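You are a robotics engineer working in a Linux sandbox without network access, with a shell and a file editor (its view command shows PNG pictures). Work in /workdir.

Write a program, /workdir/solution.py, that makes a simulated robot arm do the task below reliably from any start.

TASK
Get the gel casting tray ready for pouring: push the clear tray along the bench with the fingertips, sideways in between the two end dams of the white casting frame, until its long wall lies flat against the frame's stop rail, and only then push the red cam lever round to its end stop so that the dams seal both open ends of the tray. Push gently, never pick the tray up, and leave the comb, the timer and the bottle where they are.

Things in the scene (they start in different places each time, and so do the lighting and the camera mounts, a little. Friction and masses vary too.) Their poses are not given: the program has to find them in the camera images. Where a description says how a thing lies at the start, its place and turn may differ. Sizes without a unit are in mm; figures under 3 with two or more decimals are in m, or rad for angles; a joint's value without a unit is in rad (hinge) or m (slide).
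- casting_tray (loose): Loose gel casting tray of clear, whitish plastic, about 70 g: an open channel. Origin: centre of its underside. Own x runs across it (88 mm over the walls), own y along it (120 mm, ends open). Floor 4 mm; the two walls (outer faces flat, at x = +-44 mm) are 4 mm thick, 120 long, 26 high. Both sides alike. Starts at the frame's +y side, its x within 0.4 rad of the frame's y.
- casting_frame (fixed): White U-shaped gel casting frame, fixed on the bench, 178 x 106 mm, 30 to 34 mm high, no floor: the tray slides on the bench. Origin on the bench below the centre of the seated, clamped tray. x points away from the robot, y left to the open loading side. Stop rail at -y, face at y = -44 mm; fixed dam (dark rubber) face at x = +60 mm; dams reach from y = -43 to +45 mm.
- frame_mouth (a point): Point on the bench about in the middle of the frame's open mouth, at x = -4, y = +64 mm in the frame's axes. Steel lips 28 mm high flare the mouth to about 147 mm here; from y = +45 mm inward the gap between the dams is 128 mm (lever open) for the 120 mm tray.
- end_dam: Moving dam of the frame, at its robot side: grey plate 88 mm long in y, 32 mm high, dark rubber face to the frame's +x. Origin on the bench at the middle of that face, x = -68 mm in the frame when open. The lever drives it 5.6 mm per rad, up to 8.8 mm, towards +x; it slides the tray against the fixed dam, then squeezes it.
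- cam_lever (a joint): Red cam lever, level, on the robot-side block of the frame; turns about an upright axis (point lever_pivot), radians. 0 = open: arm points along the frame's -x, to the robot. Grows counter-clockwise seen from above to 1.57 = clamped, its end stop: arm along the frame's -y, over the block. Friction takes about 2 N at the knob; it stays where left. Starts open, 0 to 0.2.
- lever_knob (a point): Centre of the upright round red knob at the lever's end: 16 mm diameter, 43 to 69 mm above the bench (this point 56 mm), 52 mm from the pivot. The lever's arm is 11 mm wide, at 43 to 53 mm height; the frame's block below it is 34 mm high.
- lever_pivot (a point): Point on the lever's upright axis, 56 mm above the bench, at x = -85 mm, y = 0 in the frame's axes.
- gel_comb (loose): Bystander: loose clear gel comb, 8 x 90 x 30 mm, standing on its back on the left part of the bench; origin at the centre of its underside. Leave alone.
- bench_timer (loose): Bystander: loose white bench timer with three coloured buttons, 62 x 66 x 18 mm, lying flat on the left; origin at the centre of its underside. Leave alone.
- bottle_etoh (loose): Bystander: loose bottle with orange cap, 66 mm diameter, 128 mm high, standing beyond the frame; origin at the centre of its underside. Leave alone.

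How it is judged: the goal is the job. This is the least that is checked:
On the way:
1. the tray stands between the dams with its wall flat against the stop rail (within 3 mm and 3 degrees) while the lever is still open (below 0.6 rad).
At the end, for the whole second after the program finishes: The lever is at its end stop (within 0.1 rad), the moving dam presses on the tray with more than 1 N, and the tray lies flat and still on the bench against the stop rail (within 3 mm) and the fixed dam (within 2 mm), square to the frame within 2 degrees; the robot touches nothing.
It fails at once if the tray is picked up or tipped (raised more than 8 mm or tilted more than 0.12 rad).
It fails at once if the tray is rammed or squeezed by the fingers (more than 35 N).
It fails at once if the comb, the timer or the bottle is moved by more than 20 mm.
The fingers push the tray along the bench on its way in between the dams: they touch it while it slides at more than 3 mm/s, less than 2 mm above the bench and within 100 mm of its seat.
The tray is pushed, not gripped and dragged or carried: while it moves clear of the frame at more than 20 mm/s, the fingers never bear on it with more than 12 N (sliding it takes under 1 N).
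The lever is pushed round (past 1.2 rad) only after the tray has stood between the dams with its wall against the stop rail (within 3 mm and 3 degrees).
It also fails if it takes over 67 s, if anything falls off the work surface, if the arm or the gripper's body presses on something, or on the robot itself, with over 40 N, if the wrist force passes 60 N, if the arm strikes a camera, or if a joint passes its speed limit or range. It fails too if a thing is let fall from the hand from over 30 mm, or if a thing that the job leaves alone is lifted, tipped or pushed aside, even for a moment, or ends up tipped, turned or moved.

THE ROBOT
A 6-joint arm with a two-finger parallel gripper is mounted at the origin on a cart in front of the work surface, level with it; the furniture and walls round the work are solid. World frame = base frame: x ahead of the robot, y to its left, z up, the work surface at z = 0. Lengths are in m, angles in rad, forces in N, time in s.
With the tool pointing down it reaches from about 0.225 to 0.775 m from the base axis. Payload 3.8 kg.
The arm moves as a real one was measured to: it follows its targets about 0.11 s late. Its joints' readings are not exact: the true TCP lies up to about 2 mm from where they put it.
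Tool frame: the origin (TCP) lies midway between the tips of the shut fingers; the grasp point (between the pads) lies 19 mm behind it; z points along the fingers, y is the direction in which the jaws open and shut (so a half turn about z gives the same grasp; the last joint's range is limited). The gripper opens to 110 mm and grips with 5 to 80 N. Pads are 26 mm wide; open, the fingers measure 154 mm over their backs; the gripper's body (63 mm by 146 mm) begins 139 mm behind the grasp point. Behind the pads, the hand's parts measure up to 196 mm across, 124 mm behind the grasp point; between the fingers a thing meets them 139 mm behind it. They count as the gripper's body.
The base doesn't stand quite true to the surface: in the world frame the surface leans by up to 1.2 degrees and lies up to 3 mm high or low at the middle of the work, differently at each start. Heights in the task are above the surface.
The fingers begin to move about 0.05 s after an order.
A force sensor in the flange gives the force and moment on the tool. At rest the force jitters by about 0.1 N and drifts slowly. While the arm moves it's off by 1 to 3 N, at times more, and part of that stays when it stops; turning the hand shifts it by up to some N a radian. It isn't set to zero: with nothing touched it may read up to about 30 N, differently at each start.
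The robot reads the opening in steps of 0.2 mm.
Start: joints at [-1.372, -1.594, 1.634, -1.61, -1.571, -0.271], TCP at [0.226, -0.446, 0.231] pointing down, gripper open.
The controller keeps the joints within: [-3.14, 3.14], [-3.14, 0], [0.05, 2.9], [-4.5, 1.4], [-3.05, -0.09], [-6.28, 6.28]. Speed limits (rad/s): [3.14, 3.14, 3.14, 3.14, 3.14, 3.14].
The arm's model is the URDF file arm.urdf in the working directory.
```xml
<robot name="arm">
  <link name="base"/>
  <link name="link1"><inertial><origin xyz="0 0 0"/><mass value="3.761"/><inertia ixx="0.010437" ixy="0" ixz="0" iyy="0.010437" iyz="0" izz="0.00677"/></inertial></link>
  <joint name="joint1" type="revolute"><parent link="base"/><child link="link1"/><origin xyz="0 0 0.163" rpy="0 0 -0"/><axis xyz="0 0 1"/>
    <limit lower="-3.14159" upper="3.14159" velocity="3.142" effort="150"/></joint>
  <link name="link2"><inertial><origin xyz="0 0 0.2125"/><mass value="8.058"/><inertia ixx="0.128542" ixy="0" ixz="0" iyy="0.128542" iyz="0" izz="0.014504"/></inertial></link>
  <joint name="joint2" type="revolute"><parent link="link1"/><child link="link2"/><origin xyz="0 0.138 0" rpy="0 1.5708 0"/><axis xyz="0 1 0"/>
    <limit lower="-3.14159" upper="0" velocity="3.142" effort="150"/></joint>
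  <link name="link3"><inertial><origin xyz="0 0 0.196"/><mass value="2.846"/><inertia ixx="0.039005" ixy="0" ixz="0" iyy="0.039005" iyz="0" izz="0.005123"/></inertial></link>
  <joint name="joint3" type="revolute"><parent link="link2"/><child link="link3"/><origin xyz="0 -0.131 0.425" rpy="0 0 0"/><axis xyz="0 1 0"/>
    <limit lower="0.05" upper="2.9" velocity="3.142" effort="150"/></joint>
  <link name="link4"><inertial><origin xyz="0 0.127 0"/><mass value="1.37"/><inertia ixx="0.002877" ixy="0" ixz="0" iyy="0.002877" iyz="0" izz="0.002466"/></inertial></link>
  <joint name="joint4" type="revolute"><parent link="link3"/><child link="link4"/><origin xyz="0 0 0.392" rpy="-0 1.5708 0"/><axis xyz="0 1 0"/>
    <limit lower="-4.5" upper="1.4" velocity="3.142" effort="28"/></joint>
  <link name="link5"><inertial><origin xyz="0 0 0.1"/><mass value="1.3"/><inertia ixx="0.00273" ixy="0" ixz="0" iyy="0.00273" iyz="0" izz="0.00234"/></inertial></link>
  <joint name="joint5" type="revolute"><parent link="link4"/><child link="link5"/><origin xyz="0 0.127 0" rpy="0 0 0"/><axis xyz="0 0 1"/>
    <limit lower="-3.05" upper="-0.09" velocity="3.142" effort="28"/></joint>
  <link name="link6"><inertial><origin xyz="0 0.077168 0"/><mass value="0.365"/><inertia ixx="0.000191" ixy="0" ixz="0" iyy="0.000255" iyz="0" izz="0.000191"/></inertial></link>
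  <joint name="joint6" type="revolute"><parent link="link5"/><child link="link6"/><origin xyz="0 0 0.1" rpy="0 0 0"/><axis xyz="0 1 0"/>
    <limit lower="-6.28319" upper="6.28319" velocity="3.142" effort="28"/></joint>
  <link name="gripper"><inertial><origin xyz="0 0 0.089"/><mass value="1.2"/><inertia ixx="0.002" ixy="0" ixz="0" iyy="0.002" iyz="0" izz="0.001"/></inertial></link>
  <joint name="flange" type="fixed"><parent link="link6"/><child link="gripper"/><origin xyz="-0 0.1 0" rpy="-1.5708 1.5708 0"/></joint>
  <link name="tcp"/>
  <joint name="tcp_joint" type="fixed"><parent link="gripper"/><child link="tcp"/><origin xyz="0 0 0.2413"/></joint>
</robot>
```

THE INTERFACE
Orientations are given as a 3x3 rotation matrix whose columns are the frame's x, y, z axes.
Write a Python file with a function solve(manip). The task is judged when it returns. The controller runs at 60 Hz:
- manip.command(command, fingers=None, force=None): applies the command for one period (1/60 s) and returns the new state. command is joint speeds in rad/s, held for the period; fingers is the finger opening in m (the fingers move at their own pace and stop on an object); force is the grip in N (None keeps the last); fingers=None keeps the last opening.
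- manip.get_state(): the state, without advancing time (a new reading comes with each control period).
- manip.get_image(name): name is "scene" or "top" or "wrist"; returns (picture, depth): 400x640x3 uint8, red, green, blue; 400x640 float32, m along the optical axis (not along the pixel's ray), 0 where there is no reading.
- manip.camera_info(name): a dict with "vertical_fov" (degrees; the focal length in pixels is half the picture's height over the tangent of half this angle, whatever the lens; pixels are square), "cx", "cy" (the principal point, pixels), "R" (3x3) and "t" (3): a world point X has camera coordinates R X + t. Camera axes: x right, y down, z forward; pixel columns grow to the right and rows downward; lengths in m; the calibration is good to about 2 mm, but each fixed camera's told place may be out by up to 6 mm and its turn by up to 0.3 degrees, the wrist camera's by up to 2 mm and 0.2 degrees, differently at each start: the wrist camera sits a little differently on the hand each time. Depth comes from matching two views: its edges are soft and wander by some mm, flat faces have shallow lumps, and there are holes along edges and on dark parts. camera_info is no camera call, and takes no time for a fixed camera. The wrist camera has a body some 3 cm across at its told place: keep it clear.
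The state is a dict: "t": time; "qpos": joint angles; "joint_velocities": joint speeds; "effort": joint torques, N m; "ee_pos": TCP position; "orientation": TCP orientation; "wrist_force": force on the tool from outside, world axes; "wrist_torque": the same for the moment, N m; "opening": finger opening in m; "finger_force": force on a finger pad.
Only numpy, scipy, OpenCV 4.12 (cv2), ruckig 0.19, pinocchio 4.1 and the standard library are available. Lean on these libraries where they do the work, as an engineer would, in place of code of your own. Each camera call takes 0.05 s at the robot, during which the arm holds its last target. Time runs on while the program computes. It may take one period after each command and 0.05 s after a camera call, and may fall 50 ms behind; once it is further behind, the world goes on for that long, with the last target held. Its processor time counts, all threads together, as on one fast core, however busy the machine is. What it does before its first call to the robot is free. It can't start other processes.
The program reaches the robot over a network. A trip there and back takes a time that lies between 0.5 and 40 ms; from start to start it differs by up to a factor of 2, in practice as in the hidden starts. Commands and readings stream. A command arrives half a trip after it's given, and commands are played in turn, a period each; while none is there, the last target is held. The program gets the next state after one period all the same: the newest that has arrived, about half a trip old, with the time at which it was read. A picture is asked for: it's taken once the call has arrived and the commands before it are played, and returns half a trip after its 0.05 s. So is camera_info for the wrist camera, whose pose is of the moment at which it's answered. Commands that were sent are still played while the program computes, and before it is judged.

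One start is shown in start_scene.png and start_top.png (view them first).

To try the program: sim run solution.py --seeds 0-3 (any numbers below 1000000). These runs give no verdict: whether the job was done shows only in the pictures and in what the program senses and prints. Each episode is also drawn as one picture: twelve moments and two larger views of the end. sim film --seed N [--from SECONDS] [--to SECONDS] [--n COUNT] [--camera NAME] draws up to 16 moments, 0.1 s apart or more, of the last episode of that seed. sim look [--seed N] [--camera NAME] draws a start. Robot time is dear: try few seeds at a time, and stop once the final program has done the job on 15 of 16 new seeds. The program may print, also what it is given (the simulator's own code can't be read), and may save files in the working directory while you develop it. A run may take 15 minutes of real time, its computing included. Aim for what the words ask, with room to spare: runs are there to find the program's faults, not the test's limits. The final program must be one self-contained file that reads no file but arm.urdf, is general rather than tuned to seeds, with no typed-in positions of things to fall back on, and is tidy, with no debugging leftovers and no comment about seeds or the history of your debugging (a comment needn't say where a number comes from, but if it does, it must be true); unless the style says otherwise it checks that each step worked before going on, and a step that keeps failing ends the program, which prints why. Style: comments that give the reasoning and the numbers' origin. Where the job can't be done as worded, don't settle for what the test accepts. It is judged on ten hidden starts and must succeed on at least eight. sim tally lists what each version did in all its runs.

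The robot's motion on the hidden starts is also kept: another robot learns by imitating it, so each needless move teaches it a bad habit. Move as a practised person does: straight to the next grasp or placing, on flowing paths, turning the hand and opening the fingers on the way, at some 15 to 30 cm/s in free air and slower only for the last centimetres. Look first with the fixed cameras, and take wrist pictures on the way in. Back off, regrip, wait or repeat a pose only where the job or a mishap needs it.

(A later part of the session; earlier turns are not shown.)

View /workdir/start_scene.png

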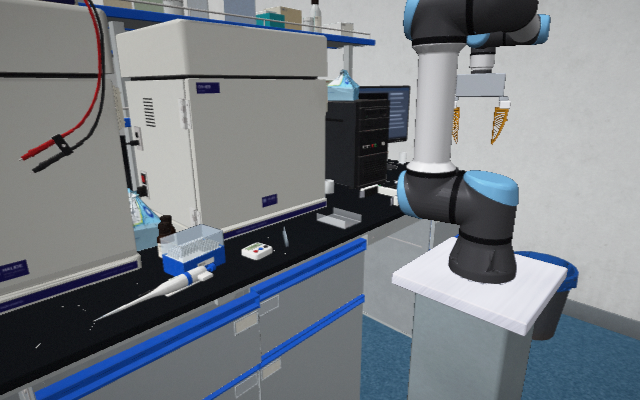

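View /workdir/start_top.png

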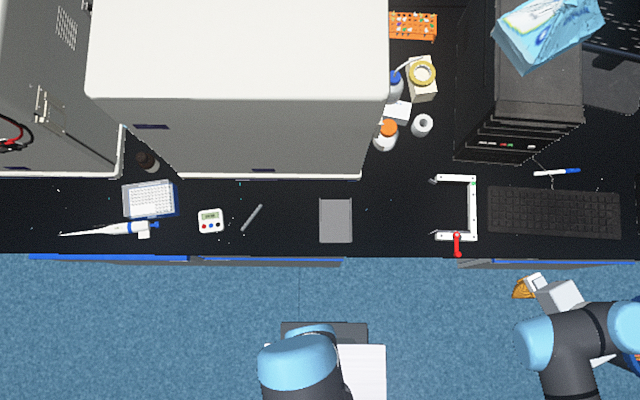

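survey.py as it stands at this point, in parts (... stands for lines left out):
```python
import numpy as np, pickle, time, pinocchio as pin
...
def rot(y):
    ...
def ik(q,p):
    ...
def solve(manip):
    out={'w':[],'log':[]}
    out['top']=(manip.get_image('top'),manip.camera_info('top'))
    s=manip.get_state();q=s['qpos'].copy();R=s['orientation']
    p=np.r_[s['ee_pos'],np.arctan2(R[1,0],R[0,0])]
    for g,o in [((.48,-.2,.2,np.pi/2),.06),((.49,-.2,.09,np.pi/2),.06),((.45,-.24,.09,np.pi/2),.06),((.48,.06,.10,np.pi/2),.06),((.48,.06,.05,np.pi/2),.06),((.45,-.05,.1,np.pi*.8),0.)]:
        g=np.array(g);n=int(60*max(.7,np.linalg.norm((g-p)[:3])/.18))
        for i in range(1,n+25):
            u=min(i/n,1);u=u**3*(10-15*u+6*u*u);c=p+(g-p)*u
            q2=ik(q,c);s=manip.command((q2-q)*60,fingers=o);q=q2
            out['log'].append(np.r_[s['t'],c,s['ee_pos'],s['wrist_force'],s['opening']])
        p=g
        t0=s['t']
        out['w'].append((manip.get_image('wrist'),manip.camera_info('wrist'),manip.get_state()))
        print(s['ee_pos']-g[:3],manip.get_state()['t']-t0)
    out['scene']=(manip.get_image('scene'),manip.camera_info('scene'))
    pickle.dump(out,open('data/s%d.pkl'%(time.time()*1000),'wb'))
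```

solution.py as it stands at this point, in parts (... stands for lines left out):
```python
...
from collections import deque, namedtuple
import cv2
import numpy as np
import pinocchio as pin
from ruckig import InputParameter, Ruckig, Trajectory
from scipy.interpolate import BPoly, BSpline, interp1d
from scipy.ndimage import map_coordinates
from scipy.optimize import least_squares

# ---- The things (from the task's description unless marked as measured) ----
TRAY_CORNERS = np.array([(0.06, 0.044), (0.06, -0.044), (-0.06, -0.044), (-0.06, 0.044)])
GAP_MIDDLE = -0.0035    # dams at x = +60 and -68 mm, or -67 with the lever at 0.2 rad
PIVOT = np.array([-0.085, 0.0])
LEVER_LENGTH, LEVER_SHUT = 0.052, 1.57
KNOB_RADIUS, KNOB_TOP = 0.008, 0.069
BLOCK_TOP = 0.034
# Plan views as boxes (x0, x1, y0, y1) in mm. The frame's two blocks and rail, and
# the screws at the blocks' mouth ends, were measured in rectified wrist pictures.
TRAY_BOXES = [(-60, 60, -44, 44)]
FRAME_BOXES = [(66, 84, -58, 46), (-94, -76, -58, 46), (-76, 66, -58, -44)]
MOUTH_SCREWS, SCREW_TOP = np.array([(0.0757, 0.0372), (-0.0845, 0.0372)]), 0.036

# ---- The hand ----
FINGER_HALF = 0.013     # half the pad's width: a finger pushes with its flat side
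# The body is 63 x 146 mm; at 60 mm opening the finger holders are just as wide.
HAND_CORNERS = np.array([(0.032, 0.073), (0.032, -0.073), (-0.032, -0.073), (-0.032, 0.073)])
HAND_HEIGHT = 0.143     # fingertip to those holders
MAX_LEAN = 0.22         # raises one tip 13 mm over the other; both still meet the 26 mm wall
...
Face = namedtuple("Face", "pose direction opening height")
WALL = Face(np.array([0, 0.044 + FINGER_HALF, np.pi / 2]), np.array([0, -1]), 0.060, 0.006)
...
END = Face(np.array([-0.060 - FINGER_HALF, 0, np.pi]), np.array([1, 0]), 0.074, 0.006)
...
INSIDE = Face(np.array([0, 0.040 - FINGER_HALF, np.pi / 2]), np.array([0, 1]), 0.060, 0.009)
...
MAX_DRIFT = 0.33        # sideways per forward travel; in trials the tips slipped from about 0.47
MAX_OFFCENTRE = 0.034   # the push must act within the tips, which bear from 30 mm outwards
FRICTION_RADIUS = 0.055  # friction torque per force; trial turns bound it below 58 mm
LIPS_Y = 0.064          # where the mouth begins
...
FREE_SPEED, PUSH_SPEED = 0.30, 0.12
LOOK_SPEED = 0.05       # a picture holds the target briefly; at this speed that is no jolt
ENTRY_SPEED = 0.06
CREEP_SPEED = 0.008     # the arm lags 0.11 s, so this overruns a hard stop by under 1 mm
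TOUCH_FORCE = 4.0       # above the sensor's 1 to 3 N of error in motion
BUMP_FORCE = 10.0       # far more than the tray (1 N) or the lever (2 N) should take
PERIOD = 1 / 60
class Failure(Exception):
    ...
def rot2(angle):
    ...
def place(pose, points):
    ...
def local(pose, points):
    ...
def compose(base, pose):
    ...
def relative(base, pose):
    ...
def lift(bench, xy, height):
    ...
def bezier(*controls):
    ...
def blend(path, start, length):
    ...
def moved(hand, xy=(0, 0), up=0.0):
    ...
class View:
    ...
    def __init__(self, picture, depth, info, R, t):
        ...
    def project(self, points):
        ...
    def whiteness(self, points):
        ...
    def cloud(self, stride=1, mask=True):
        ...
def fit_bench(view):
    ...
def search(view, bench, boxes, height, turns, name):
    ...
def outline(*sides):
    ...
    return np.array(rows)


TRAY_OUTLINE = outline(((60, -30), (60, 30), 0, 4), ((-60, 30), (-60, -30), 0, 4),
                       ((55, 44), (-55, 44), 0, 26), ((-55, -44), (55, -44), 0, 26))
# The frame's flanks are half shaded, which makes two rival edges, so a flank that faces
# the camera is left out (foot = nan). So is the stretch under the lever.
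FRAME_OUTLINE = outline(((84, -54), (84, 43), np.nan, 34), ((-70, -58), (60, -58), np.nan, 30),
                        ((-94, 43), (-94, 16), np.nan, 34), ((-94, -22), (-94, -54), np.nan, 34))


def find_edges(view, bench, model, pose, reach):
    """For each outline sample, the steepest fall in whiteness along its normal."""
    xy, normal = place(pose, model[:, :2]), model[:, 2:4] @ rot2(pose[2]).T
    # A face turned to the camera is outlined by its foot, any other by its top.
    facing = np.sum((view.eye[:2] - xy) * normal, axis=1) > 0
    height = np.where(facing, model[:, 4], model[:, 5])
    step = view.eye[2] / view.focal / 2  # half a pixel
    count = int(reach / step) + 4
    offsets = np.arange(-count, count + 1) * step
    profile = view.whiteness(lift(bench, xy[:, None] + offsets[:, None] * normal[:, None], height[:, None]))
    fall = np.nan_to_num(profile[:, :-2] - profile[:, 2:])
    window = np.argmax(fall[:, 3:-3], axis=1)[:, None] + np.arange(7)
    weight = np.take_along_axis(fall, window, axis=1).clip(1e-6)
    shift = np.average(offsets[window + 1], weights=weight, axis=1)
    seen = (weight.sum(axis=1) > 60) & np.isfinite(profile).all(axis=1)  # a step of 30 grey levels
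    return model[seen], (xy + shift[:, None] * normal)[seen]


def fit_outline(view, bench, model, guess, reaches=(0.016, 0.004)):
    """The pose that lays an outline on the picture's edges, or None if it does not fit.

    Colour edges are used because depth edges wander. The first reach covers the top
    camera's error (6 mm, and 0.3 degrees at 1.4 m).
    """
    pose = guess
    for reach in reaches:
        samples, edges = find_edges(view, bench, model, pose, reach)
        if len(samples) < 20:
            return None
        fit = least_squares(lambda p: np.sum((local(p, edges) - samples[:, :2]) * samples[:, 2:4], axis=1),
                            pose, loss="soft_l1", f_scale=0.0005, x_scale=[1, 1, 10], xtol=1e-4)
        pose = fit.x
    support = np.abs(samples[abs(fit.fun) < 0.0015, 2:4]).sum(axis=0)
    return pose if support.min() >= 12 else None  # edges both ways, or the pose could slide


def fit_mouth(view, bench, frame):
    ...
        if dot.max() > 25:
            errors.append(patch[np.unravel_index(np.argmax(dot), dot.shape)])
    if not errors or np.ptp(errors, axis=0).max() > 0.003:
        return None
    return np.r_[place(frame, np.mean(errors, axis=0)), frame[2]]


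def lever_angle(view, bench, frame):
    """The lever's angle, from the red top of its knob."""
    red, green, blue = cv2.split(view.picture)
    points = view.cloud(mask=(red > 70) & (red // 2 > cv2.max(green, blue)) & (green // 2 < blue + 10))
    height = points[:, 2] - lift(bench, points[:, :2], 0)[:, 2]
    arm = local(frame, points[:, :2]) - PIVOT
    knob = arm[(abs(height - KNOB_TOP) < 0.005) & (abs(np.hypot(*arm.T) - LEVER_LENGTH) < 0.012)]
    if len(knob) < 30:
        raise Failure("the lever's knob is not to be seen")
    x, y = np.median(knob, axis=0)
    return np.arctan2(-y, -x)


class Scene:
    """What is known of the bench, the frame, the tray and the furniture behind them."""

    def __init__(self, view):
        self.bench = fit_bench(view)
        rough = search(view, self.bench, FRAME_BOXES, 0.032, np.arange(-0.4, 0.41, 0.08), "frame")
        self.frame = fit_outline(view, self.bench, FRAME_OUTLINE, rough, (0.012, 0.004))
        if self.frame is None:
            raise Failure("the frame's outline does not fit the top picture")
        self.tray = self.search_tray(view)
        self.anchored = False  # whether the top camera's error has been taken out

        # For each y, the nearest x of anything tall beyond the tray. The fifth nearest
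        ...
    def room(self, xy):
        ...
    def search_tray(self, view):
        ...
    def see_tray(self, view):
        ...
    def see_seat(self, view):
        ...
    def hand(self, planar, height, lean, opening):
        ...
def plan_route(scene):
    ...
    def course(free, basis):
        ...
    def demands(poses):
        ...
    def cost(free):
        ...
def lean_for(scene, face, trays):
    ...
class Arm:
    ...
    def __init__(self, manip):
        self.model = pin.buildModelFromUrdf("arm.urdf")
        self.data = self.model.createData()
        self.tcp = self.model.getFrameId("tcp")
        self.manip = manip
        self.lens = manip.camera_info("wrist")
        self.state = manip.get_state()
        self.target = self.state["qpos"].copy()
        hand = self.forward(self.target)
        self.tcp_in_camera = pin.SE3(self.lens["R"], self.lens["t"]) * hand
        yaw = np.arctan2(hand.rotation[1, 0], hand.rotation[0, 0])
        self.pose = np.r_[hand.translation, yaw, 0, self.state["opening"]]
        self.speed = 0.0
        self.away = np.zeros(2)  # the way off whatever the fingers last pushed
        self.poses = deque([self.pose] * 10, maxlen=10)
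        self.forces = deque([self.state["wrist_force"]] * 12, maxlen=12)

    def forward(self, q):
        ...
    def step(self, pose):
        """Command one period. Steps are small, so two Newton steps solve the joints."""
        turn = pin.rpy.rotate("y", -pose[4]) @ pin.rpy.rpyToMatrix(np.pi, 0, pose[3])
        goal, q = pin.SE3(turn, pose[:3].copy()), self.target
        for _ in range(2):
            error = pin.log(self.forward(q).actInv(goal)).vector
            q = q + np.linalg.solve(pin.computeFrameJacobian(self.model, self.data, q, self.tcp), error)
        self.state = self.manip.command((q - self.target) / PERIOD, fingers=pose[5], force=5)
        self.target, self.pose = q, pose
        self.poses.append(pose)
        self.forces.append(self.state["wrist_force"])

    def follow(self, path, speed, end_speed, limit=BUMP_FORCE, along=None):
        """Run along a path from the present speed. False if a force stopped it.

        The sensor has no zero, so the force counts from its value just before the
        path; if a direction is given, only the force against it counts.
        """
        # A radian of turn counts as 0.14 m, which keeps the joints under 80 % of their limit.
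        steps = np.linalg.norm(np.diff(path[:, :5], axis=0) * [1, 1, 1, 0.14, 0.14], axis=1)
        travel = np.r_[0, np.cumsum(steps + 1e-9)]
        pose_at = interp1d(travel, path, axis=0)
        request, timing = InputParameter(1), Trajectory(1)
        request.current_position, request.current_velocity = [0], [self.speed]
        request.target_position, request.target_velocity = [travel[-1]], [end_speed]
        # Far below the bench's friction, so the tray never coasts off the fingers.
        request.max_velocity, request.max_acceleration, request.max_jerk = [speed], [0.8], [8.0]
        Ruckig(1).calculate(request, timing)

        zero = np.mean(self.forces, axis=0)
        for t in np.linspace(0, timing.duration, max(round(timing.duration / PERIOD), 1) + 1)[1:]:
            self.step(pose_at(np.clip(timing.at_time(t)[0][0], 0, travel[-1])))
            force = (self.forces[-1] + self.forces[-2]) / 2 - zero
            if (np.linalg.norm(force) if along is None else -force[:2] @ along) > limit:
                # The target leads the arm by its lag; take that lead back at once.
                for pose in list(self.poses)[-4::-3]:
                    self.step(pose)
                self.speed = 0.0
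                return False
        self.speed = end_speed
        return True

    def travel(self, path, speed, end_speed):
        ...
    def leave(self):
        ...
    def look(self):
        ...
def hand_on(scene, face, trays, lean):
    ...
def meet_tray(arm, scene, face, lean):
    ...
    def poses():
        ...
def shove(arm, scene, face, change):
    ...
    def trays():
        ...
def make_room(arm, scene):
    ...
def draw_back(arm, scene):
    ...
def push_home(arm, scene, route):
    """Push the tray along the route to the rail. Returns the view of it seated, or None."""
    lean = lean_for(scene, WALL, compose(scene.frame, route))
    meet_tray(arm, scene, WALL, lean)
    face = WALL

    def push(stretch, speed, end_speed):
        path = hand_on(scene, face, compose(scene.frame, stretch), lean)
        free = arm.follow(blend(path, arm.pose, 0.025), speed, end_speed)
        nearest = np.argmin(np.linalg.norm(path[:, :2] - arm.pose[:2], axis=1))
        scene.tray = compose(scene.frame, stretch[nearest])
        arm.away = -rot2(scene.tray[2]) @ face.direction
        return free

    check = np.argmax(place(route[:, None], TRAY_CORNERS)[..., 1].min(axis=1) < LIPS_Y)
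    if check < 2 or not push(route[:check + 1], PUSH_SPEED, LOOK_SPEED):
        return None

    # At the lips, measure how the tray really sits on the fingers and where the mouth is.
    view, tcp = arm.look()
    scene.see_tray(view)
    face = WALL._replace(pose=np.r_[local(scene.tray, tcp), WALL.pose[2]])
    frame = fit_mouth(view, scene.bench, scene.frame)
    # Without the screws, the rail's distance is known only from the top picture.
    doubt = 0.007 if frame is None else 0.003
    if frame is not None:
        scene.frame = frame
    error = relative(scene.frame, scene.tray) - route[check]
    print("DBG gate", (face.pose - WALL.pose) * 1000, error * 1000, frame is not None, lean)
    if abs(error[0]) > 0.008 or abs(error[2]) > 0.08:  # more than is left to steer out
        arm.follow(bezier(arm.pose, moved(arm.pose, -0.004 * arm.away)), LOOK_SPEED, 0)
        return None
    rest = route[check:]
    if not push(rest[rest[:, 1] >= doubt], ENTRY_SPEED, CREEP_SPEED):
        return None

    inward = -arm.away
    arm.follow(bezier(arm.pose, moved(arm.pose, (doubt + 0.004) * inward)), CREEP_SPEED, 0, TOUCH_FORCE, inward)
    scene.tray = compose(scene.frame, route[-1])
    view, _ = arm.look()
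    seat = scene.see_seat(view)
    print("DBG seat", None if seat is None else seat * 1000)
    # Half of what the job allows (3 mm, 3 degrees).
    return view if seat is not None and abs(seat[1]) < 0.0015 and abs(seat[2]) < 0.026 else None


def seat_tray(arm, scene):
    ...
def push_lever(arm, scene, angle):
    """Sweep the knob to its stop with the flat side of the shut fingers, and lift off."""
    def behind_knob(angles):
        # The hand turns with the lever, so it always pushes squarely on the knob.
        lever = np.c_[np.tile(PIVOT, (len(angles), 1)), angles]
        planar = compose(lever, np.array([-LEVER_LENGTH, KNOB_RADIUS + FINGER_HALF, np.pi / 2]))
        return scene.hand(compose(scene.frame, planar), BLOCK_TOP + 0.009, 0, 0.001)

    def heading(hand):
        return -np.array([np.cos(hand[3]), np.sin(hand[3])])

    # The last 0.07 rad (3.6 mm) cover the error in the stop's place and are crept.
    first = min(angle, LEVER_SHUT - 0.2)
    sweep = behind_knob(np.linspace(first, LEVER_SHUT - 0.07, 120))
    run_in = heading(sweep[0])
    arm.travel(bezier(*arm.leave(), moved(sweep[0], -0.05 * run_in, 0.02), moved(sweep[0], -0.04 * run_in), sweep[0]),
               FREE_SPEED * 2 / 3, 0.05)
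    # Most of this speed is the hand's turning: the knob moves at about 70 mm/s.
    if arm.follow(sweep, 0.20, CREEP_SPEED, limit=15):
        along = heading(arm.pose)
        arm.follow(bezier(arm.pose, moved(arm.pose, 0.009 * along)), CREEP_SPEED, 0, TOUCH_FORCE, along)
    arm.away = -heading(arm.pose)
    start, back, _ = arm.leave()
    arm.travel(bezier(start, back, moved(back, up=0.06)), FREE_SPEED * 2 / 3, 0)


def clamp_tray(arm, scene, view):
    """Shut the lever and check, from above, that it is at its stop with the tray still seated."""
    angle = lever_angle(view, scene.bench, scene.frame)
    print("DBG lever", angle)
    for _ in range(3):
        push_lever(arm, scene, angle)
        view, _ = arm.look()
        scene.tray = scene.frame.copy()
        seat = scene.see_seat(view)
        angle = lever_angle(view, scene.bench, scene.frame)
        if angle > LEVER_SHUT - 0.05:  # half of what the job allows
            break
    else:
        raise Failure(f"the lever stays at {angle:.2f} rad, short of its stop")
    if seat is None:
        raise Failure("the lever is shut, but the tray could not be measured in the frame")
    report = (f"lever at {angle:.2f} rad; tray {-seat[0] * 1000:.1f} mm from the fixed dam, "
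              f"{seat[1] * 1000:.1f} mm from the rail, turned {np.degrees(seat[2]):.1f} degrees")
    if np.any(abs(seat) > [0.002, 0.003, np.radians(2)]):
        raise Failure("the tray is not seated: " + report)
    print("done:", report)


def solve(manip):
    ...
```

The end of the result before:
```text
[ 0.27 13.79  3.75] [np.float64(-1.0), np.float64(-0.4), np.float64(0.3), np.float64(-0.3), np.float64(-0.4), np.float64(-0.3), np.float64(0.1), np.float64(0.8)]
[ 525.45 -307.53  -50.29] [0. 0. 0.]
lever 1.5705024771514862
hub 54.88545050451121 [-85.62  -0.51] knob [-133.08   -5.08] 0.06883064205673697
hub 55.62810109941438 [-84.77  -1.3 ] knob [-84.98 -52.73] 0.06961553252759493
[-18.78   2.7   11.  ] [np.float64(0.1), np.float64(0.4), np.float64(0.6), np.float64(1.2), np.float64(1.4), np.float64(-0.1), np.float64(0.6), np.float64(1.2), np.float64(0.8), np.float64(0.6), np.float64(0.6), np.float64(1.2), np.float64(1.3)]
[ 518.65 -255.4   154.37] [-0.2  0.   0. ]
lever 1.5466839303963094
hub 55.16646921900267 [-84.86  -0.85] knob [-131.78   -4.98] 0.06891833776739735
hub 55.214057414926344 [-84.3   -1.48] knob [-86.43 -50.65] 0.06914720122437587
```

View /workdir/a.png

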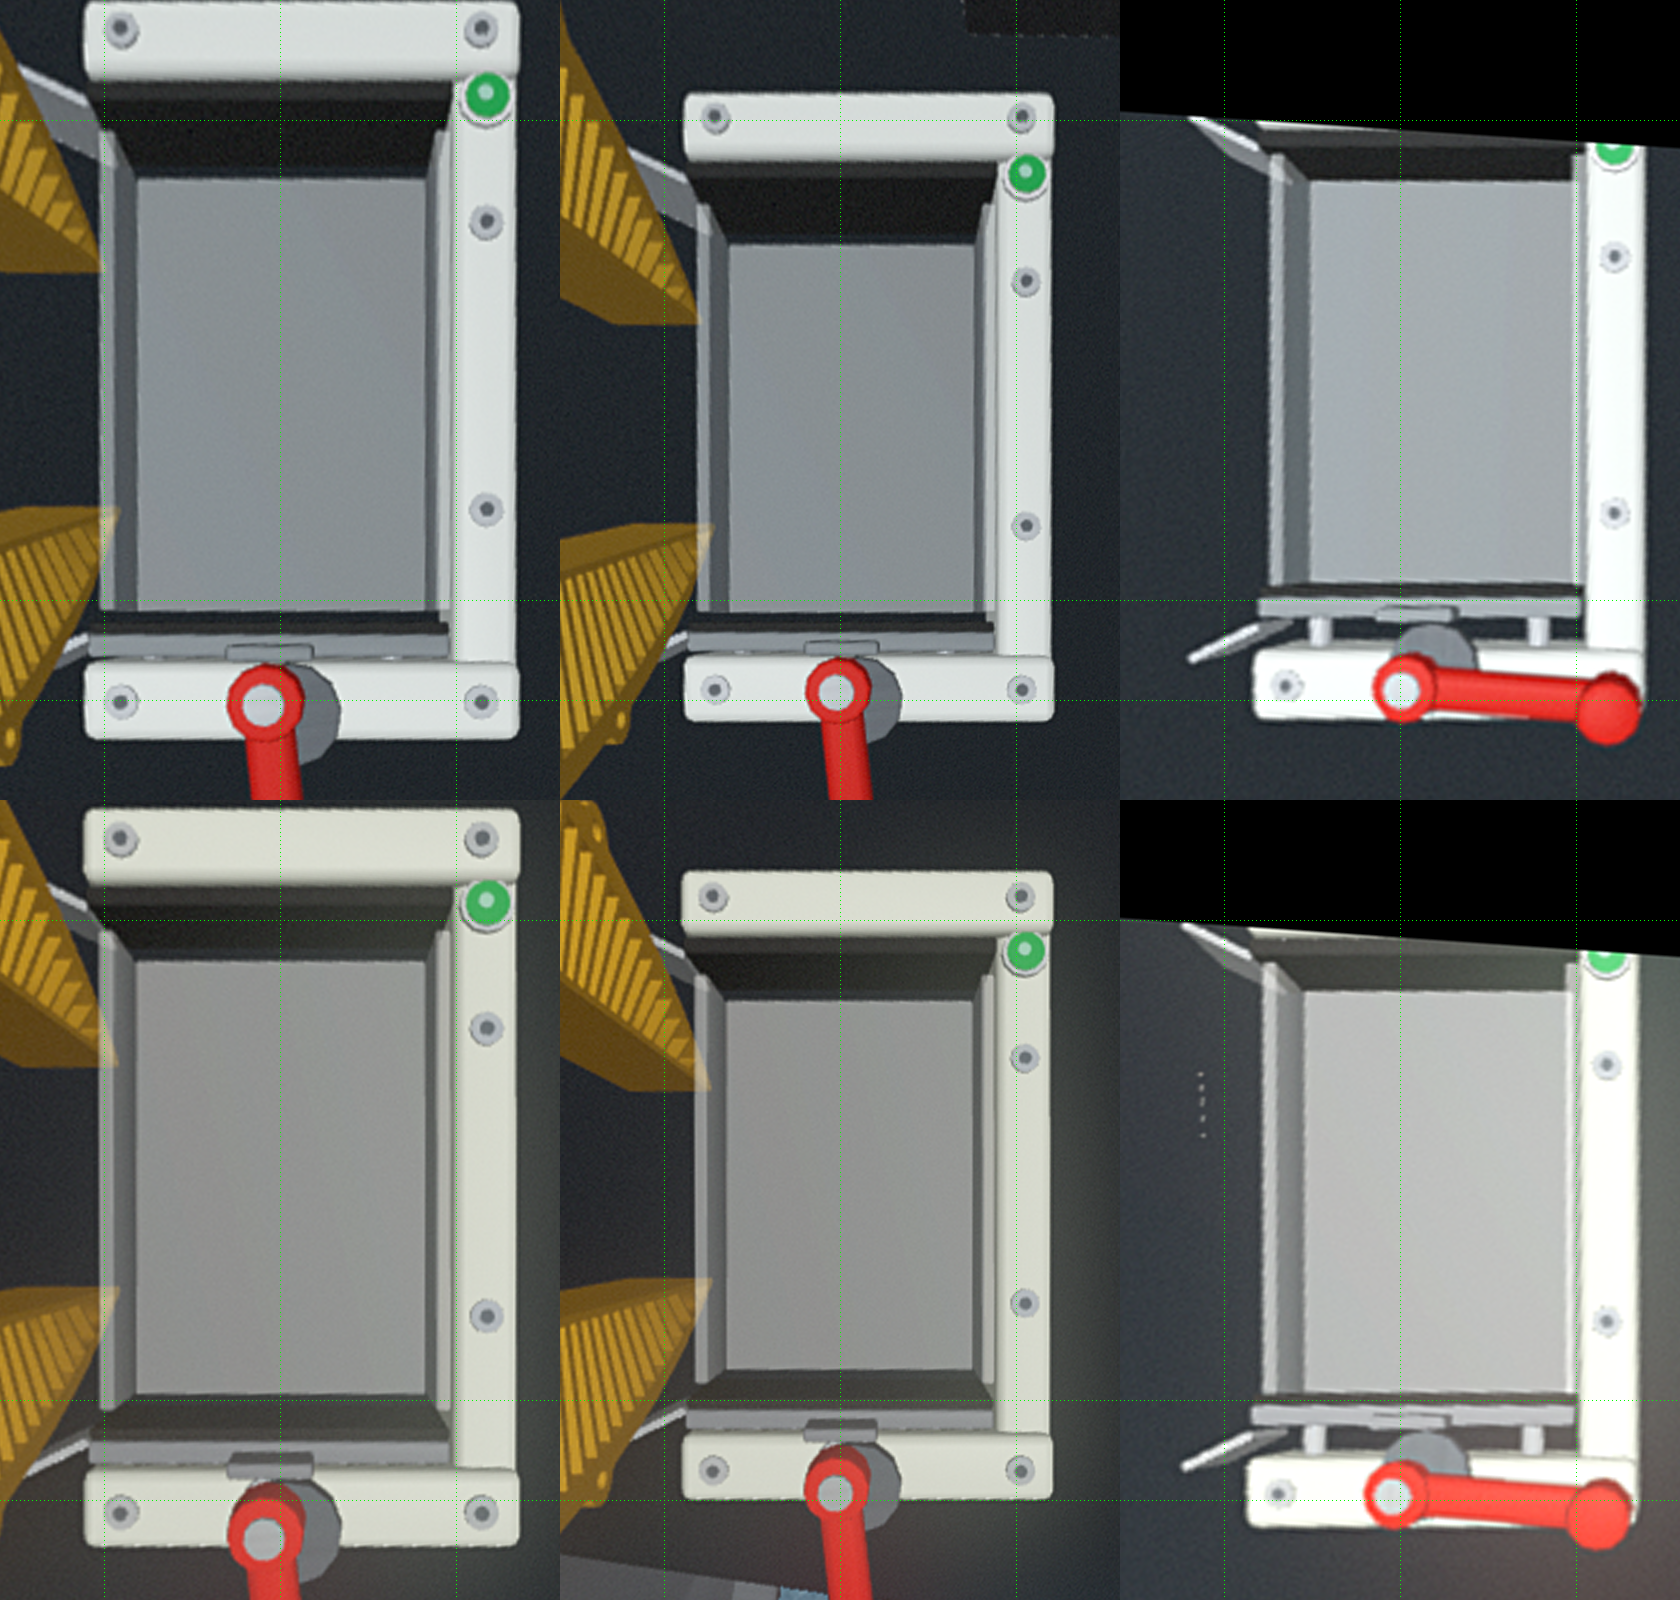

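```bash
cd /workdir; python - <<'E'
s=open('solution.py').read()
def rep(a,b):
    global s
    assert a in s,a
    s=s.replace(a,b)
rep("[(66, 84, -58, 46), (-94, -76, -58, 46), (-76, 66, -58, -44)]","[(66, 84, -60, 45), (-94, -76, -60, 45), (-76, 66, -59, -44)]")
rep("(0.0757, 0.0372), (-0.0845, 0.0372)","(0.0757, 0.036), (-0.0845, 0.036)")
a=s.index("FRAME_OUTLINE = outline");b=s.index("def find_edges")
s=s[:a]+'''# Its rounded edges show about 0.5 mm inside the nominal 178 mm.
FRAME_OUTLINE = outline(((83.6, -55), (83.6, 42), np.nan, 34), ((-70, -59.3), (60, -59.3), np.nan, 30),
                        ((-93.5, 42), (-93.5, 12), np.nan, 34), ((-93.5, -22), (-93.5, -55), np.nan, 34))


'''+s[b:]
rep("support.min() >= 12","support.min() >= 8")
a=s.index("def lever_angle");b=s.index("class Scene")
s=s[:a]+'''def lever_angle(view, bench, frame):
    """The lever's angle, from the middle line of its red arm between hub and knob."""
    ticks = np.arange(-0.045, 0.045, 0.0005)
    grid = np.stack(np.meshgrid(ticks, ticks, indexing="ij"), axis=-1)
    px = view.project(lift(bench, place(frame, PIVOT + grid), 0.048))  # the arm's mid-height
    red, green, blue = cv2.split(cv2.remap(view.picture, np.float32(px), None, cv2.INTER_LINEAR))
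    points = grid[(red > 60) & (red > 1.7 * cv2.max(green, blue))]
    if len(points) < 500:
        raise Failure("the lever is not to be seen")
    x, y = points.mean(axis=0)
    angle = np.arctan2(-y, -x)
    for _ in range(2):  # a slope, unlike a bearing, is not upset by an error in the pivot's place
        along, across = (points @ -rot2(angle)).T
        arm = (along > 0.013) & (along < 0.036)
        if arm.sum() < 300:
            raise Failure("the lever's arm is hidden")
        angle += np.arctan(np.polyfit(along[arm], across[arm], 1)[0])
    return angle


'''+s[b:]
rep("KNOB_RADIUS, KNOB_TOP = 0.008, 0.069","KNOB_RADIUS = 0.008")
rep('''deque([self.state["wrist_force"]] * 12, maxlen=12)
''','''deque([self.force()] * 12, maxlen=12)

    def force(self):
        """The wrist force in the tool's axes, in which the sensor's offset stays put."""
        return self.state["wrist_force"] @ self.state["orientation"]
''')
rep('self.forces.append(self.state["wrist_force"])','self.forces.append(self.force())')
rep("limit=BUMP_FORCE, along=None):","limit=BUMP_FORCE, head_on=False):")
rep("path; if a direction is given, only the force against it counts.","path. Head on, only the force against the fingers' front (the tool's -x side) counts.")
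rep("(np.linalg.norm(force) if along is None else -force[:2] @ along)","(force[0] if head_on else np.linalg.norm(force))")
rep('''                self.speed = 0.0
                return False''','''                self.speed = 0.0
                self.forces.extend([zero] * self.forces.maxlen)  # the contact is no part of the zero
                return False''')
rep("TOUCH_FORCE, inward)","TOUCH_FORCE, head_on=True)")
rep("0.009 * along)), CREEP_SPEED, 0, TOUCH_FORCE, along)","0.016 * along)), 0.012, 0, 12, head_on=True)")
rep("arm.follow(sweep, 0.20, CREEP_SPEED, limit=15)","arm.follow(sweep, 0.20, 0.012, limit=15)")
rep("bezier(start, back, moved(back, up=0.06))","bezier(start, back, moved(back, up=0.05), moved(start, place(scene.frame, [0, 0.04]) - scene.frame[:2], 0.08))")
rep("        if angle > LEVER_SHUT - 0.05:","        print('DBG', angle, seat)\n        if angle > LEVER_SHUT - 0.05:")
open('solution.py','w').write(s)
w=open('wrap.txt').read().replace("s['wrist_force']","self.force()");open('wrap.txt','w').write(w)
E
cat solution.py wrap.txt > dev.py; sim run dev.py --seeds 2-3
cat > t6.py <<'E'
import pickle,sys,glob,numpy as np
np.set_printoptions(precision=1,suppress=True,linewidth=170)
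for fn in sorted(glob.glob('data/r*.pkl'))[-2:]:
    LOG,P=pickle.load(open(fn,'rb'));L=np.array(LOG)
    k=L[:,0]>L[-1,0]-3.4;print(fn);print(np.c_[L[k,0],L[k][:,[1,7]]*1000,L[k,10:]][::4])
E
python t6.py
```

```text
seed 2: ran (12.97 s, 0.05 s of it while the program computed)
  peaks (forces smoothed over 0.04 s; joint_speed as a share of its limit): {'wrist_N': 18.78, 'joint_speed': 0.45}
  printed:
    DBG plan 0.4307931246444293 0.6019228525518181 0.00015849263498784322
      seg 0.01-2.53 v0.300 True Fmax 4.8
      seg 2.60-3.22 v0.120 True Fmax 2.6
      seg 3.22-4.75 v0.120 True Fmax 4.8
    DBG gate [-0.73 -1.2   0.  ] [-2.41  8.18  7.27] True 0.042120390051734576
      seg 4.81-7.26 v0.060 True Fmax 2.3
      seg 7.26-7.91 v0.008 False Fmax 8.1
    DBG seat [-3.77  0.18 -0.24]
    DBG lever 0.045267845126504856
      seg 7.97-9.22 v0.200 True Fmax 3.9
      seg 9.22-10.58 v0.200 True Fmax 7.9
      seg 10.58-11.58 v0.012 False Fmax 16.3
      seg 11.58-11.67 v0.200 False Fmax 16.7
    stopped: the hand met something on a path that should be free
    data/r1799223260862.pkl
seed 3: ran (15.67 s, 0.06 s of it while the program computed)
  peaks (forces smoothed over 0.04 s; joint_speed as a share of its limit): {'wrist_N': 18.03, 'joint_speed': 0.43}
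  printed:
    DBG plan 0.23150051856898768 0.3961665904005116 3.166030246735124e-05
      seg 0.01-2.48 v0.300 True Fmax 4.0
      seg 2.53-3.12 v0.120 True Fmax 3.1
      seg 3.12-5.05 v0.120 True Fmax 2.7
    DBG gate [-0.25  0.06  0.  ] [-0.31  6.13 10.02] True 0.02967480023980333
      seg 5.11-7.19 v0.060 True Fmax 2.5
      seg 7.19-7.88 v0.008 False Fmax 7.6
    DBG seat [-3.44  0.32  0.72]
    DBG lever 0.15188904497415623
      seg 7.93-9.20 v0.200 True Fmax 3.8
      seg 9.20-10.48 v0.200 True Fmax 6.1
      seg 10.48-11.38 v0.012 False Fmax 15.6
      seg 11.38-12.22 v0.200 True Fmax 15.4
    DBG 1.4770432062294072 [ 0.  0. -0.]
      seg 12.28-13.20 v0.200 True Fmax 3.0
      seg 13.20-13.53 v0.200 True Fmax 2.2
      seg 13.53-14.28 v0.012 False Fmax 15.9
      seg 14.28-14.37 v0.200 False Fmax 15.8
    stopped: the hand met something on a path that should be free
    data/r1799223264881.pkl
seed 2 drawn, picture: /workdir/pics/film_35_2.png
seed 3 drawn, picture: /workdir/pics/film_35_3.png
2 run
data/r1799223260862.pkl
[[  8.3 506.9 513.5  -2.9  -0.9   8.4]
 [  8.3 497.9 509.6  -1.8  -0.1   7.6]
 [  8.4 487.1 502.7  -3.6   1.4   7.4]
 [  8.5 475.1 493.4  -3.5   1.2   6.8]
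 [  8.6 462.4 482.3  -2.    0.4   7.6]
 [  8.6 449.4 470.1  -3.5  -1.3   8.3]
 [  8.7 436.3 457.4  -2.2  -0.1   7. ]
 [  8.8 423.2 444.3  -2.6   0.8   8.4]
 [  8.8 410.3 431.2  -3.2  -0.6   6.9]
 [  8.9 398.2 418.3  -2.1  -1.2   7.5]
 [  8.9 387.9 405.8  -1.8  -2.4   7.5]
 [  9.  382.2 394.7  -1.9  -3.3   6.7]
 [  9.1 380.9 386.6  -2.8  -1.7   8.2]
 [  9.2 380.8 382.6  -4.3  -0.5   8.6]
 [  9.2 380.8 381.2  -3.4  -0.3   9. ]
 [  9.3 380.3 380.8  -4.1  -0.3   7.5]
 [  9.3 379.6 380.5  -2.    0.1   6.2]
 [  9.4 378.6 379.9   0.6  -0.5   6.6]
 [  9.5 377.6 379.1   1.3  -1.6   6.3]
 [  9.6 377.  378.1   1.1  -0.7   6.7]
 [  9.6 376.9 377.3   0.8  -3.    6.7]
 [  9.7 377.1 376.8  -0.1  -1.6   7.2]
 [  9.8 377.8 376.8   0.6  -2.5   6.8]
 [  9.8 379.  377.2   0.7  -3.6   8.2]
 [  9.9 380.5 378.    2.   -3.    7.9]
 [  9.9 382.5 379.3   1.7  -3.2   7. ]
 [ 10.  384.8 380.9   4.2  -2.9   5.6]
 [ 10.1 387.6 383.    2.7  -3.2   7.1]
 [ 10.2 390.6 385.5   3.5  -3.4   7.6]
 [ 10.2 394.  388.4   2.7  -3.2   6.7]
 [ 10.3 397.7 391.6   2.9  -3.1   7.2]
 [ 10.3 401.3 395.    3.2  -2.9   7.6]
 [ 10.4 404.  398.6   3.6  -3.4   6.8]
 [ 10.5 405.7 401.7   3.9  -2.8   7.6]
 [ 10.6 406.3 404.    2.7  -2.3   7.3]
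 [ 10.6 406.9 405.3   2.6  -1.9   7.3]
 [ 10.7 407.7 406.1   2.8  -1.3   7.1]
 [ 10.8 408.5 406.8   2.7  -2.1   7.4]
 [ 10.8 409.3 407.6   3.6  -3.3   7. ]
 [ 10.9 410.1 408.3   4.9  -3.8   7.3]
 [ 10.9 410.9 409.    4.4  -4.    7.3]
 [ 11.  411.7 409.8   5.3  -4.4   6.9]
 [ 11.1 412.5 410.5   5.5  -4.3   6.6]
 [ 11.2 413.3 411.2   6.3  -3.7   7. ]
 [ 11.2 414.1 412.    6.8  -4.3   6.2]
 [ 11.3 414.9 412.7   7.7  -4.2   5.7]
 [ 11.3 415.7 413.5   7.9  -5.2   6.5]
 [ 11.4 416.5 414.2   8.   -5.1   5.9]
 [ 11.5 417.3 414.7  13.1  -5.3   4.6]
 [ 11.6 417.3 415.   17.8  -4.8   3. ]
 [ 11.6 416.  415.   17.9  -4.    2.4]]
data/r1799223264881.pkl
[[ 11.  418.  415.9   5.3  -2.2  -0.7]
 [ 11.1 418.8 416.7   6.   -2.6  -1.2]
 [ 11.1 419.6 417.4   5.9  -2.8  -0.8]
 [ 11.2 420.4 418.2   6.4  -2.6  -1.3]
 [ 11.2 421.2 418.8  10.4  -3.   -1.7]
 [ 11.3 422.  419.1  14.6  -2.8  -2.9]
 [ 11.4 420.4 419.4  17.8  -1.9  -4.9]
 [ 11.4 420.  419.1  14.3  -1.9  -3.7]
 [ 11.5 417.3 418.8   9.8  -2.7  -1.6]
 [ 11.6 413.2 417.8   1.1  -0.    1.4]
 [ 11.7 410.1 415.   -1.5  -0.3   2.1]
 [ 11.7 408.8 411.8   0.1   0.6   1.9]
 [ 11.8 409.  409.7   0.9  -0.4   1.6]
 [ 11.8 410.2 409.1  -1.2   0.3   1.4]
 [ 11.9 412.2 409.7  -1.6   0.   -0.9]
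 [ 12.  414.4 411.2  -0.8   0.9   0.9]
 [ 12.1 416.1 413.3  -0.8  -0.4  -0.4]
 [ 12.1 417.2 415.2  -1.4   1.2  -1.8]
 [ 12.2 417.5 416.6  -0.6   0.5  -1.5]
 [ 12.3 417.4 417.5  -0.9   0.2   0.1]
 [ 12.4 416.1 417.5  -1.    0.   -0.2]
 [ 12.4 411.7 416.7  -1.8   0.    0.2]
 [ 12.5 404.7 413.9  -1.7   0.3  -0.6]
 [ 12.6 397.2 408.6  -1.8   1.2  -0.4]
 [ 12.7 390.2 401.8  -1.1  -0.   -1.9]
 [ 12.7 384.2 394.8  -1.    2.6  -1.2]
 [ 12.8 379.4 388.2  -0.1   0.9  -0.6]
 [ 12.8 376.5 382.7  -0.2  -0.    0.6]
 [ 12.9 377.3 378.8  -2.3   1.3  -0. ]
 [ 13.  385.  377.6   0.2   1.    0.1]
 [ 13.1 394.7 381.4   0.5  -0.1   1.5]
 [ 13.1 401.5 389.1  -0.7  -1.    1. ]
 [ 13.2 405.6 396.8  -1.5   0.3   1. ]
 [ 13.2 407.3 402.5  -0.9  -0.2   0.6]
 [ 13.3 409.  405.8  -0.5  -0.3  -0.7]
 [ 13.4 411.  407.9  -1.6  -0.2  -0.9]
 [ 13.4 412.4 409.8  -0.6   0.2  -0.3]
 [ 13.5 413.  411.5  -1.    0.3   0.7]
 [ 13.6 413.6 412.5  -0.6   0.2   1.6]
 [ 13.7 414.4 413.2  -1.4   0.7   0.1]
 [ 13.7 415.2 414.   -0.3   0.2   0.1]
 [ 13.8 416.  414.5   4.4   0.2  -1.7]
 [ 13.8 416.8 415.    4.7  -0.1  -1.7]
 [ 13.9 417.6 415.7   5.1   0.3  -1.7]
 [ 14.  418.4 416.5   6.    0.1  -1.9]
 [ 14.1 419.2 417.2   6.8   0.   -2.3]
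 [ 14.1 420.  417.9   7.1  -0.2  -1.9]
 [ 14.2 420.9 418.7   8.9  -0.2  -2.6]
 [ 14.2 420.9 419.   13.    0.2  -4. ]
 [ 14.3 419.6 419.   13.2   0.1  -4.7]]
```

```bash
cd /workdir; cat > exp2.txt <<'E'

def push_lever(arm, scene, angle, mode=0):
    def behind_knob(angles):
        lever = np.c_[np.tile(PIVOT, (len(angles), 1)), angles]
        planar = compose(lever, np.array([-LEVER_LENGTH, KNOB_RADIUS + FINGER_HALF, np.pi / 2]))
        return scene.hand(compose(scene.frame, planar), BLOCK_TOP + 0.009, 0, 0.001)
    def heading(hand):
        return -np.array([np.cos(hand[3]), np.sin(hand[3])])
    sweep = behind_knob(np.linspace(angle, LEVER_SHUT - 0.07, 120))
    run_in = heading(sweep[0])
    arm.travel(bezier(*arm.leave(), moved(sweep[0], -0.05 * run_in, 0.02), moved(sweep[0], -0.04 * run_in), sweep[0]), .2, 0.05)
    arm.follow(sweep, 0.20, 0.012, limit=15)
    along = heading(arm.pose); p0=arm.pose.copy()
    def show():
        v,_=arm.look(); print('   t %.2f angle %.3f'%(arm.state['t'],lever_angle(v,scene.bench,scene.frame)))
    for back in (.006,.15):
        arm.follow(bezier(arm.pose, moved(p0, 0.016 * along)), 0.012, 0, 10, head_on=True)
        for _ in range(20): arm.step(arm.pose)
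        show();n=len(LOG)
        arm.follow(bezier(arm.pose, moved(p0, 0.0 * along)), back, 0, 100)
        L=np.array(LOG[n:])[::5];print(np.c_[(L[:,7:9]-p0[:2])@along*1000,L[:,10]].T)
        for k in range(4):
            for _ in range(10+10*k): arm.step(arm.pose)
            show()
    raise Failure('exp')
E
cat solution.py wrap.txt exp2.txt > dev.py; sim run dev.py --seeds 4-5
```

```text
seed 4: ran (18.87 s, 0.06 s of it while the program computed)
  peaks (forces smoothed over 0.04 s; joint_speed as a share of its limit): {'wrist_N': 15.87, 'joint_speed': 0.44}
  printed:
    DBG plan 0.038631002355379106 0.04494435337080629 0.0
      seg 0.01-2.48 v0.300 True Fmax 3.8
      seg 2.54-3.11 v0.120 True Fmax 2.7
      seg 3.11-4.31 v0.120 True Fmax 3.0
    DBG gate [-0.25  0.48  0.  ] [-0.15  6.48  4.52] True 0.0
      seg 4.38-6.22 v0.060 True Fmax 2.8
      seg 6.22-6.81 v0.008 False Fmax 7.2
    DBG seat [-3.47  0.91 -7.17]
    DBG lever 0.12581781541675796
      seg 6.87-8.13 v0.200 True Fmax 3.9
      seg 8.13-9.43 v0.200 True Fmax 7.6
      seg 9.43-10.32 v0.012 False Fmax 14.4
       t 10.71 angle 1.570
      seg 10.71-12.14 v0.006 True Fmax 12.2
    [[ 7.1   7.07  6.91  6.7   6.48  6.11  5.65  5.19  4.74  4.28  3.82  3.36  2.91  2.44  1.97  1.48  0.98  0.48]
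     [12.65 12.16 10.43  7.51  5.28  5.01  5.08  4.68  4.65  3.58  3.69  2.55  1.99  1.66  2.07  1.52  2.04  1.74]]
       t 12.38 angle 1.483
       t 12.78 angle 1.483
       t 13.33 angle 1.484
       t 14.06 angle 1.483
      seg 14.06-14.94 v0.012 False Fmax 14.8
       t 15.34 angle 1.580
      seg 15.34-15.66 v0.150 True Fmax 7.6
    [[6.9  6.86 6.15 3.44]
     [9.27 8.74 3.95 2.78]]
       t 15.88 angle 1.487
       t 16.27 angle 1.483
       t 16.84 angle 1.483
       t 17.57 angle 1.483
    stopped: exp
    data/r1799223355782.pkl
seed 5: ran (20.48 s, 0.07 s of it while the program computed)
  peaks (forces smoothed over 0.04 s; joint_speed as a share of its limit): {'wrist_N': 7.34, 'joint_speed': 0.45}
  printed:
    DBG plan 0.3168835795790624 0.7630530951126623 0.00020806729936113932
      seg 0.01-2.38 v0.300 True Fmax 9.0
      seg 2.45-3.05 v0.120 True Fmax 2.5
      seg 3.05-3.93 v0.120 True Fmax 6.0
    DBG gate [-0.47  1.93  0.  ] [ -0.86   5.9  -25.21] True 0.009645470827659807
      seg 3.99-6.01 v0.060 True Fmax 3.0
      seg 6.01-6.56 v0.008 False Fmax 6.7
    DBG seat [-4.11  0.74 -6.25]
    DBG lever 0.0012079559371452487
      seg 6.62-7.85 v0.200 True Fmax 4.0
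      seg 7.85-9.15 v0.200 False Fmax 15.7
      seg 9.15-10.50 v0.012 False Fmax 14.5
       t 10.89 angle 1.495
      seg 10.89-13.16 v0.006 True Fmax 1.5
    [[13.21 13.17 12.89 12.46 11.98 11.48 10.98 10.49  9.99  9.48  8.99  8.48  7.99  7.48  6.99  6.48  5.99  5.49  4.98  4.49  3.98  3.48  2.98  2.48  1.98  1.48  0.99
       0.48]
     [-0.61 -0.99 -1.4  -1.73 -2.12 -2.1  -1.78 -1.34 -1.7  -1.37 -1.3  -0.64 -1.19 -1.45 -1.35 -1.58 -1.77 -1.01 -1.6  -1.49 -0.96 -1.5  -1.26 -1.03 -1.46 -1.23 -1.58
      -1.24]]
       t 13.38 angle 1.461
       t 13.78 angle 1.461
       t 14.33 angle 1.460
       t 15.07 angle 1.460
      seg 15.07-16.48 v0.012 True Fmax 6.6
       t 16.88 angle 1.519
      seg 16.88-17.27 v0.150 True Fmax 8.6
    [[15.34 15.29 14.48 10.52  4.89]
     [ 4.94  4.25 -1.13 -2.58 -1.81]]
       t 17.51 angle 1.459
       t 17.90 angle 1.459
       t 18.46 angle 1.460
       t 19.18 angle 1.460
    stopped: exp
    data/r1799223351986.pkl
seed 4 drawn, picture: /workdir/pics/film_37_4.png
seed 5 drawn, picture: /workdir/pics/film_37_5.png
2 run
```

```bash
cd /workdir; cat > t7.py <<'E'
import pickle,sys,glob,numpy as np
np.set_printoptions(precision=1,suppress=True,linewidth=170)
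for fn in ['data/r1799223351986.pkl']:
    LOG,P=pickle.load(open(fn,'rb'));L=np.array(LOG)
    c,s=np.cos(L[:,4]),np.sin(L[:,4]);W=np.c_[c*L[:,10]+s*L[:,11],s*L[:,10]-c*L[:,11],-L[:,12]]
    k=L[:,0]<11;print(fn);print(np.c_[L[:,0],np.degrees(L[:,4]),L[:,10:],W][k][::8])
for fn in sorted(glob.glob('data/r*.pkl'))[2:]:
    LOG,P=pickle.load(open(fn,'rb'));L=np.array(LOG)
    c,s=np.cos(L[:,4]),np.sin(L[:,4]);W=np.c_[c*L[:,10]+s*L[:,11],s*L[:,10]-c*L[:,11],-L[:,12]]
    print(fn);print(np.c_[np.degrees(L[:,4]),L[:,10:],W][[2,150,-1]])
E
python t7.py
```

```text
data/r1799223351986.pkl
[[  0.1 116.9  -5.6  -2.    1.1   0.7  -5.9  -1.1]
 [  0.3 116.5  -6.1  -2.8   1.2   0.2  -6.7  -1.2]
 [  0.4 115.   -5.7  -2.    0.7   0.6  -6.   -0.7]
 [  0.6 112.3  -6.6  -3.1   0.8  -0.4  -7.3  -0.8]
 [  0.7 108.9  -6.9   0.1   1.4   2.3  -6.5  -1.4]
 [  0.8 105.5  -5.9   0.4   1.5   2.   -5.6  -1.5]
 [  0.9 102.1  -5.1   0.3   0.    1.3  -4.9  -0. ]
 [  1.1  98.7  -5.1  -1.2   0.6  -0.4  -5.2  -0.6]
 [  1.2  95.3  -5.1  -0.8  -0.1  -0.3  -5.2   0.1]
 [  1.4  91.9  -6.2   0.9   2.2   1.1  -6.2  -2.2]
 [  1.5  88.5  -6.4   2.2   2.    2.1  -6.5  -2. ]
 [  1.6  85.2  -3.5   3.6   2.5   3.3  -3.8  -2.5]
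 [  1.8  81.8  -7.3   2.4  -1.5   1.3  -7.5   1.5]
 [  1.9  78.6  -5.4   2.7   0.8   1.6  -5.8  -0.8]
 [  2.   75.4  -5.2   5.   -0.5   3.5  -6.3   0.5]
 [  2.1  72.9  -3.9   4.7  -0.4   3.3  -5.1   0.4]
 [  2.3  71.8  -3.7   5.1   1.4   3.7  -5.1  -1.4]
 [  2.5  71.7  -4.9   5.7   1.8   3.9  -6.5  -1.8]
 [  2.6  71.8  -5.    5.9   0.1   4.   -6.6  -0.1]
 [  2.8  72.   -4.8   5.    1.1   3.3  -6.1  -1.1]
 [  2.9  72.1  -5.1   5.3   1.6   3.4  -6.4  -1.6]
 [  3.   72.1  -4.6   5.8   2.    4.1  -6.1  -2. ]
 [  3.1  73.7  -5.9   5.5   1.    3.6  -7.1  -1. ]
 [  3.3  78.2  -4.9   4.5  -0.1   3.4  -5.7   0.1]
 [  3.4  83.   -5.2   2.5   1.8   1.8  -5.4  -1.8]
 [  3.5  87.7  -6.5   4.    1.2   3.7  -6.6  -1.2]
 [  3.7  92.   -4.5   3.2   1.1   3.3  -4.4  -1.1]
 [  3.8  95.6  -6.    2.1   2.3   2.6  -5.7  -2.3]
 [  4.   97.   -7.    2.5   1.4   3.3  -6.7  -1.4]
 [  4.1  97.8  -5.8   0.8   2.    1.5  -5.6  -2. ]
 [  4.3  97.9  -5.2   0.5   1.    1.2  -5.1  -1. ]
 [  4.4  97.3  -5.6   2.2   0.2   2.9  -5.3  -0.2]
 [  4.5  96.1  -6.3   0.6   1.1   1.2  -6.2  -1.1]
 [  4.7  94.7  -5.6   2.3   1.5   2.8  -5.4  -1.5]
 [  4.8  93.3  -5.5   1.2   1.7   1.5  -5.4  -1.7]
 [  4.9  92.   -4.8   1.3   0.9   1.4  -4.8  -0.9]
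 [  5.1  90.9  -3.9   2.1   1.3   2.2  -3.9  -1.3]
 [  5.2  90.2  -5.9   2.4  -0.    2.4  -5.9   0. ]
 [  5.3  89.9  -4.7   3.    2.1   3.   -4.7  -2.1]
 [  5.5  89.9  -6.2   3.1   2.2   3.1  -6.2  -2.2]
 [  5.6  89.9  -5.8   3.    2.    3.   -5.8  -2. ]
 [  5.7  89.9  -4.7   2.8   0.9   2.8  -4.7  -0.9]
 [  5.9  89.9  -5.7   2.    0.2   2.   -5.7  -0.2]
 [  6.   89.9  -6.1   2.5   1.2   2.5  -6.1  -1.2]
 [  6.1  89.9  -5.6   2.7   1.3   2.7  -5.6  -1.3]
 [  6.3  89.9  -5.4   2.5   1.8   2.5  -5.4  -1.8]
 [  6.4  89.9  -5.5   2.6   1.4   2.6  -5.5  -1.4]
 [  6.5  89.9   0.4   1.7  -1.6   1.7   0.4   1.6]
 [  6.7  89.9  -5.5   2.6   1.1   2.6  -5.5  -1.1]
 [  6.9  89.9  -5.3   2.6   3.7   2.6  -5.3  -3.7]
 [  7.   90.   -5.4   4.6   2.1   4.6  -5.4  -2.1]
 [  7.1  90.   -6.4   2.3   0.5   2.3  -6.4  -0.5]
 [  7.3  90.1  -7.2   3.8   0.2   3.8  -7.2  -0.2]
 [  7.4  90.2  -8.2   3.1   0.2   3.1  -8.2  -0.2]
 [  7.5  90.3  -5.5   2.2   0.    2.3  -5.5  -0. ]
 [  7.7  90.4  -5.   -0.    1.4   0.   -5.   -1.4]
 [  7.8  90.4  -6.6   2.1   1.    2.1  -6.6  -1. ]
 [  7.9  92.3  -6.8   3.1   1.6   3.4  -6.6  -1.6]
 [  8.1  98.8  -3.2   2.9  -0.8   3.4  -2.7   0.8]
 [  8.2 108.7  -3.1   1.2   0.9   2.1  -2.5  -0.9]
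 [  8.3 118.8  -2.6   1.    0.1   2.1  -1.8  -0.1]
 [  8.5 128.9  -3.6   0.2  -0.1   2.4  -2.7   0.1]
 [  8.6 139.   -1.2  -1.6  -1.5  -0.2  -2.    1.5]
 [  8.7 149.1  -3.3  -3.2   0.1   1.1  -4.4  -0.1]
 [  8.9 159.2  -1.6  -6.1  -0.7  -0.7  -6.2   0.7]
 [  9.  169.    2.   -9.4  -0.7  -3.8  -8.8   0.7]
 [  9.1 169.    2.6  -8.7  -0.6  -4.2  -8.1   0.6]
 [  9.3 165.5  -0.2  -7.3   0.4  -1.6  -7.1  -0.4]
 [  9.4 165.5  -1.5  -7.7   1.3  -0.5  -7.8  -1.3]
 [  9.5 165.5  -1.3  -8.4   1.2  -0.8  -8.5  -1.2]
 [  9.7 165.5  -1.6  -7.7   0.7  -0.4  -7.8  -0.7]
 [  9.8 165.5   0.8  -8.1   0.1  -2.8  -7.6  -0.1]
 [  9.9 165.5   1.1  -8.6   0.7  -3.3  -8.1  -0.7]
 [ 10.1 165.5   0.9  -9.2   0.6  -3.1  -8.7  -0.6]
 [ 10.2 165.5   1.8  -9.1   0.8  -4.   -8.3  -0.8]
 [ 10.3 165.5   2.6  -9.3   0.1  -4.9  -8.3  -0.1]
 [ 10.5 165.5   4.   -8.1  -0.2  -5.9  -6.8   0.2]
 [ 10.6 165.5  -0.4  -7.6   1.7  -1.5  -7.4  -1.7]
 [ 10.7 165.5  -0.9  -7.7   1.3  -1.1  -7.7  -1.3]
 [ 10.9 165.5  -0.6  -7.9   1.3  -1.5  -7.8  -1.3]]
data/r1799223260862.pkl
[[116.9  -1.3  -0.9   7.2  -0.3  -1.6  -7.2]
 [ 73.4  -3.7  -0.4   5.7  -1.4  -3.5  -5.7]
 [173.8  14.9  -4.8   3.9 -15.3  -3.2  -3.9]]
data/r1799223264881.pkl
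[[116.9  -0.7   2.3  -0.9   2.3   0.4   0.9]
 [ 75.5  -0.4   3.3   0.5   3.1  -1.2  -0.5]
 [180.3  10.   -0.4  -3.4 -10.   -0.5   3.4]]
data/r1799223351986.pkl
[[116.9  -5.6  -1.8   1.3   0.9  -5.8  -1.3]
 [ 71.9  -4.6   4.9   0.5   3.3  -5.9  -0.5]
 [165.5  -1.4  -7.8   1.7  -0.6  -7.8  -1.7]]
data/r1799223355782.pkl
[[116.9   2.3  -6.3   1.9  -6.6  -0.8  -1.9]
 [ 95.3   1.9  -6.9   0.6  -7.    1.3  -0.6]
 [179.2   2.6  -2.2   1.1  -2.6  -2.1  -1.1]]
```

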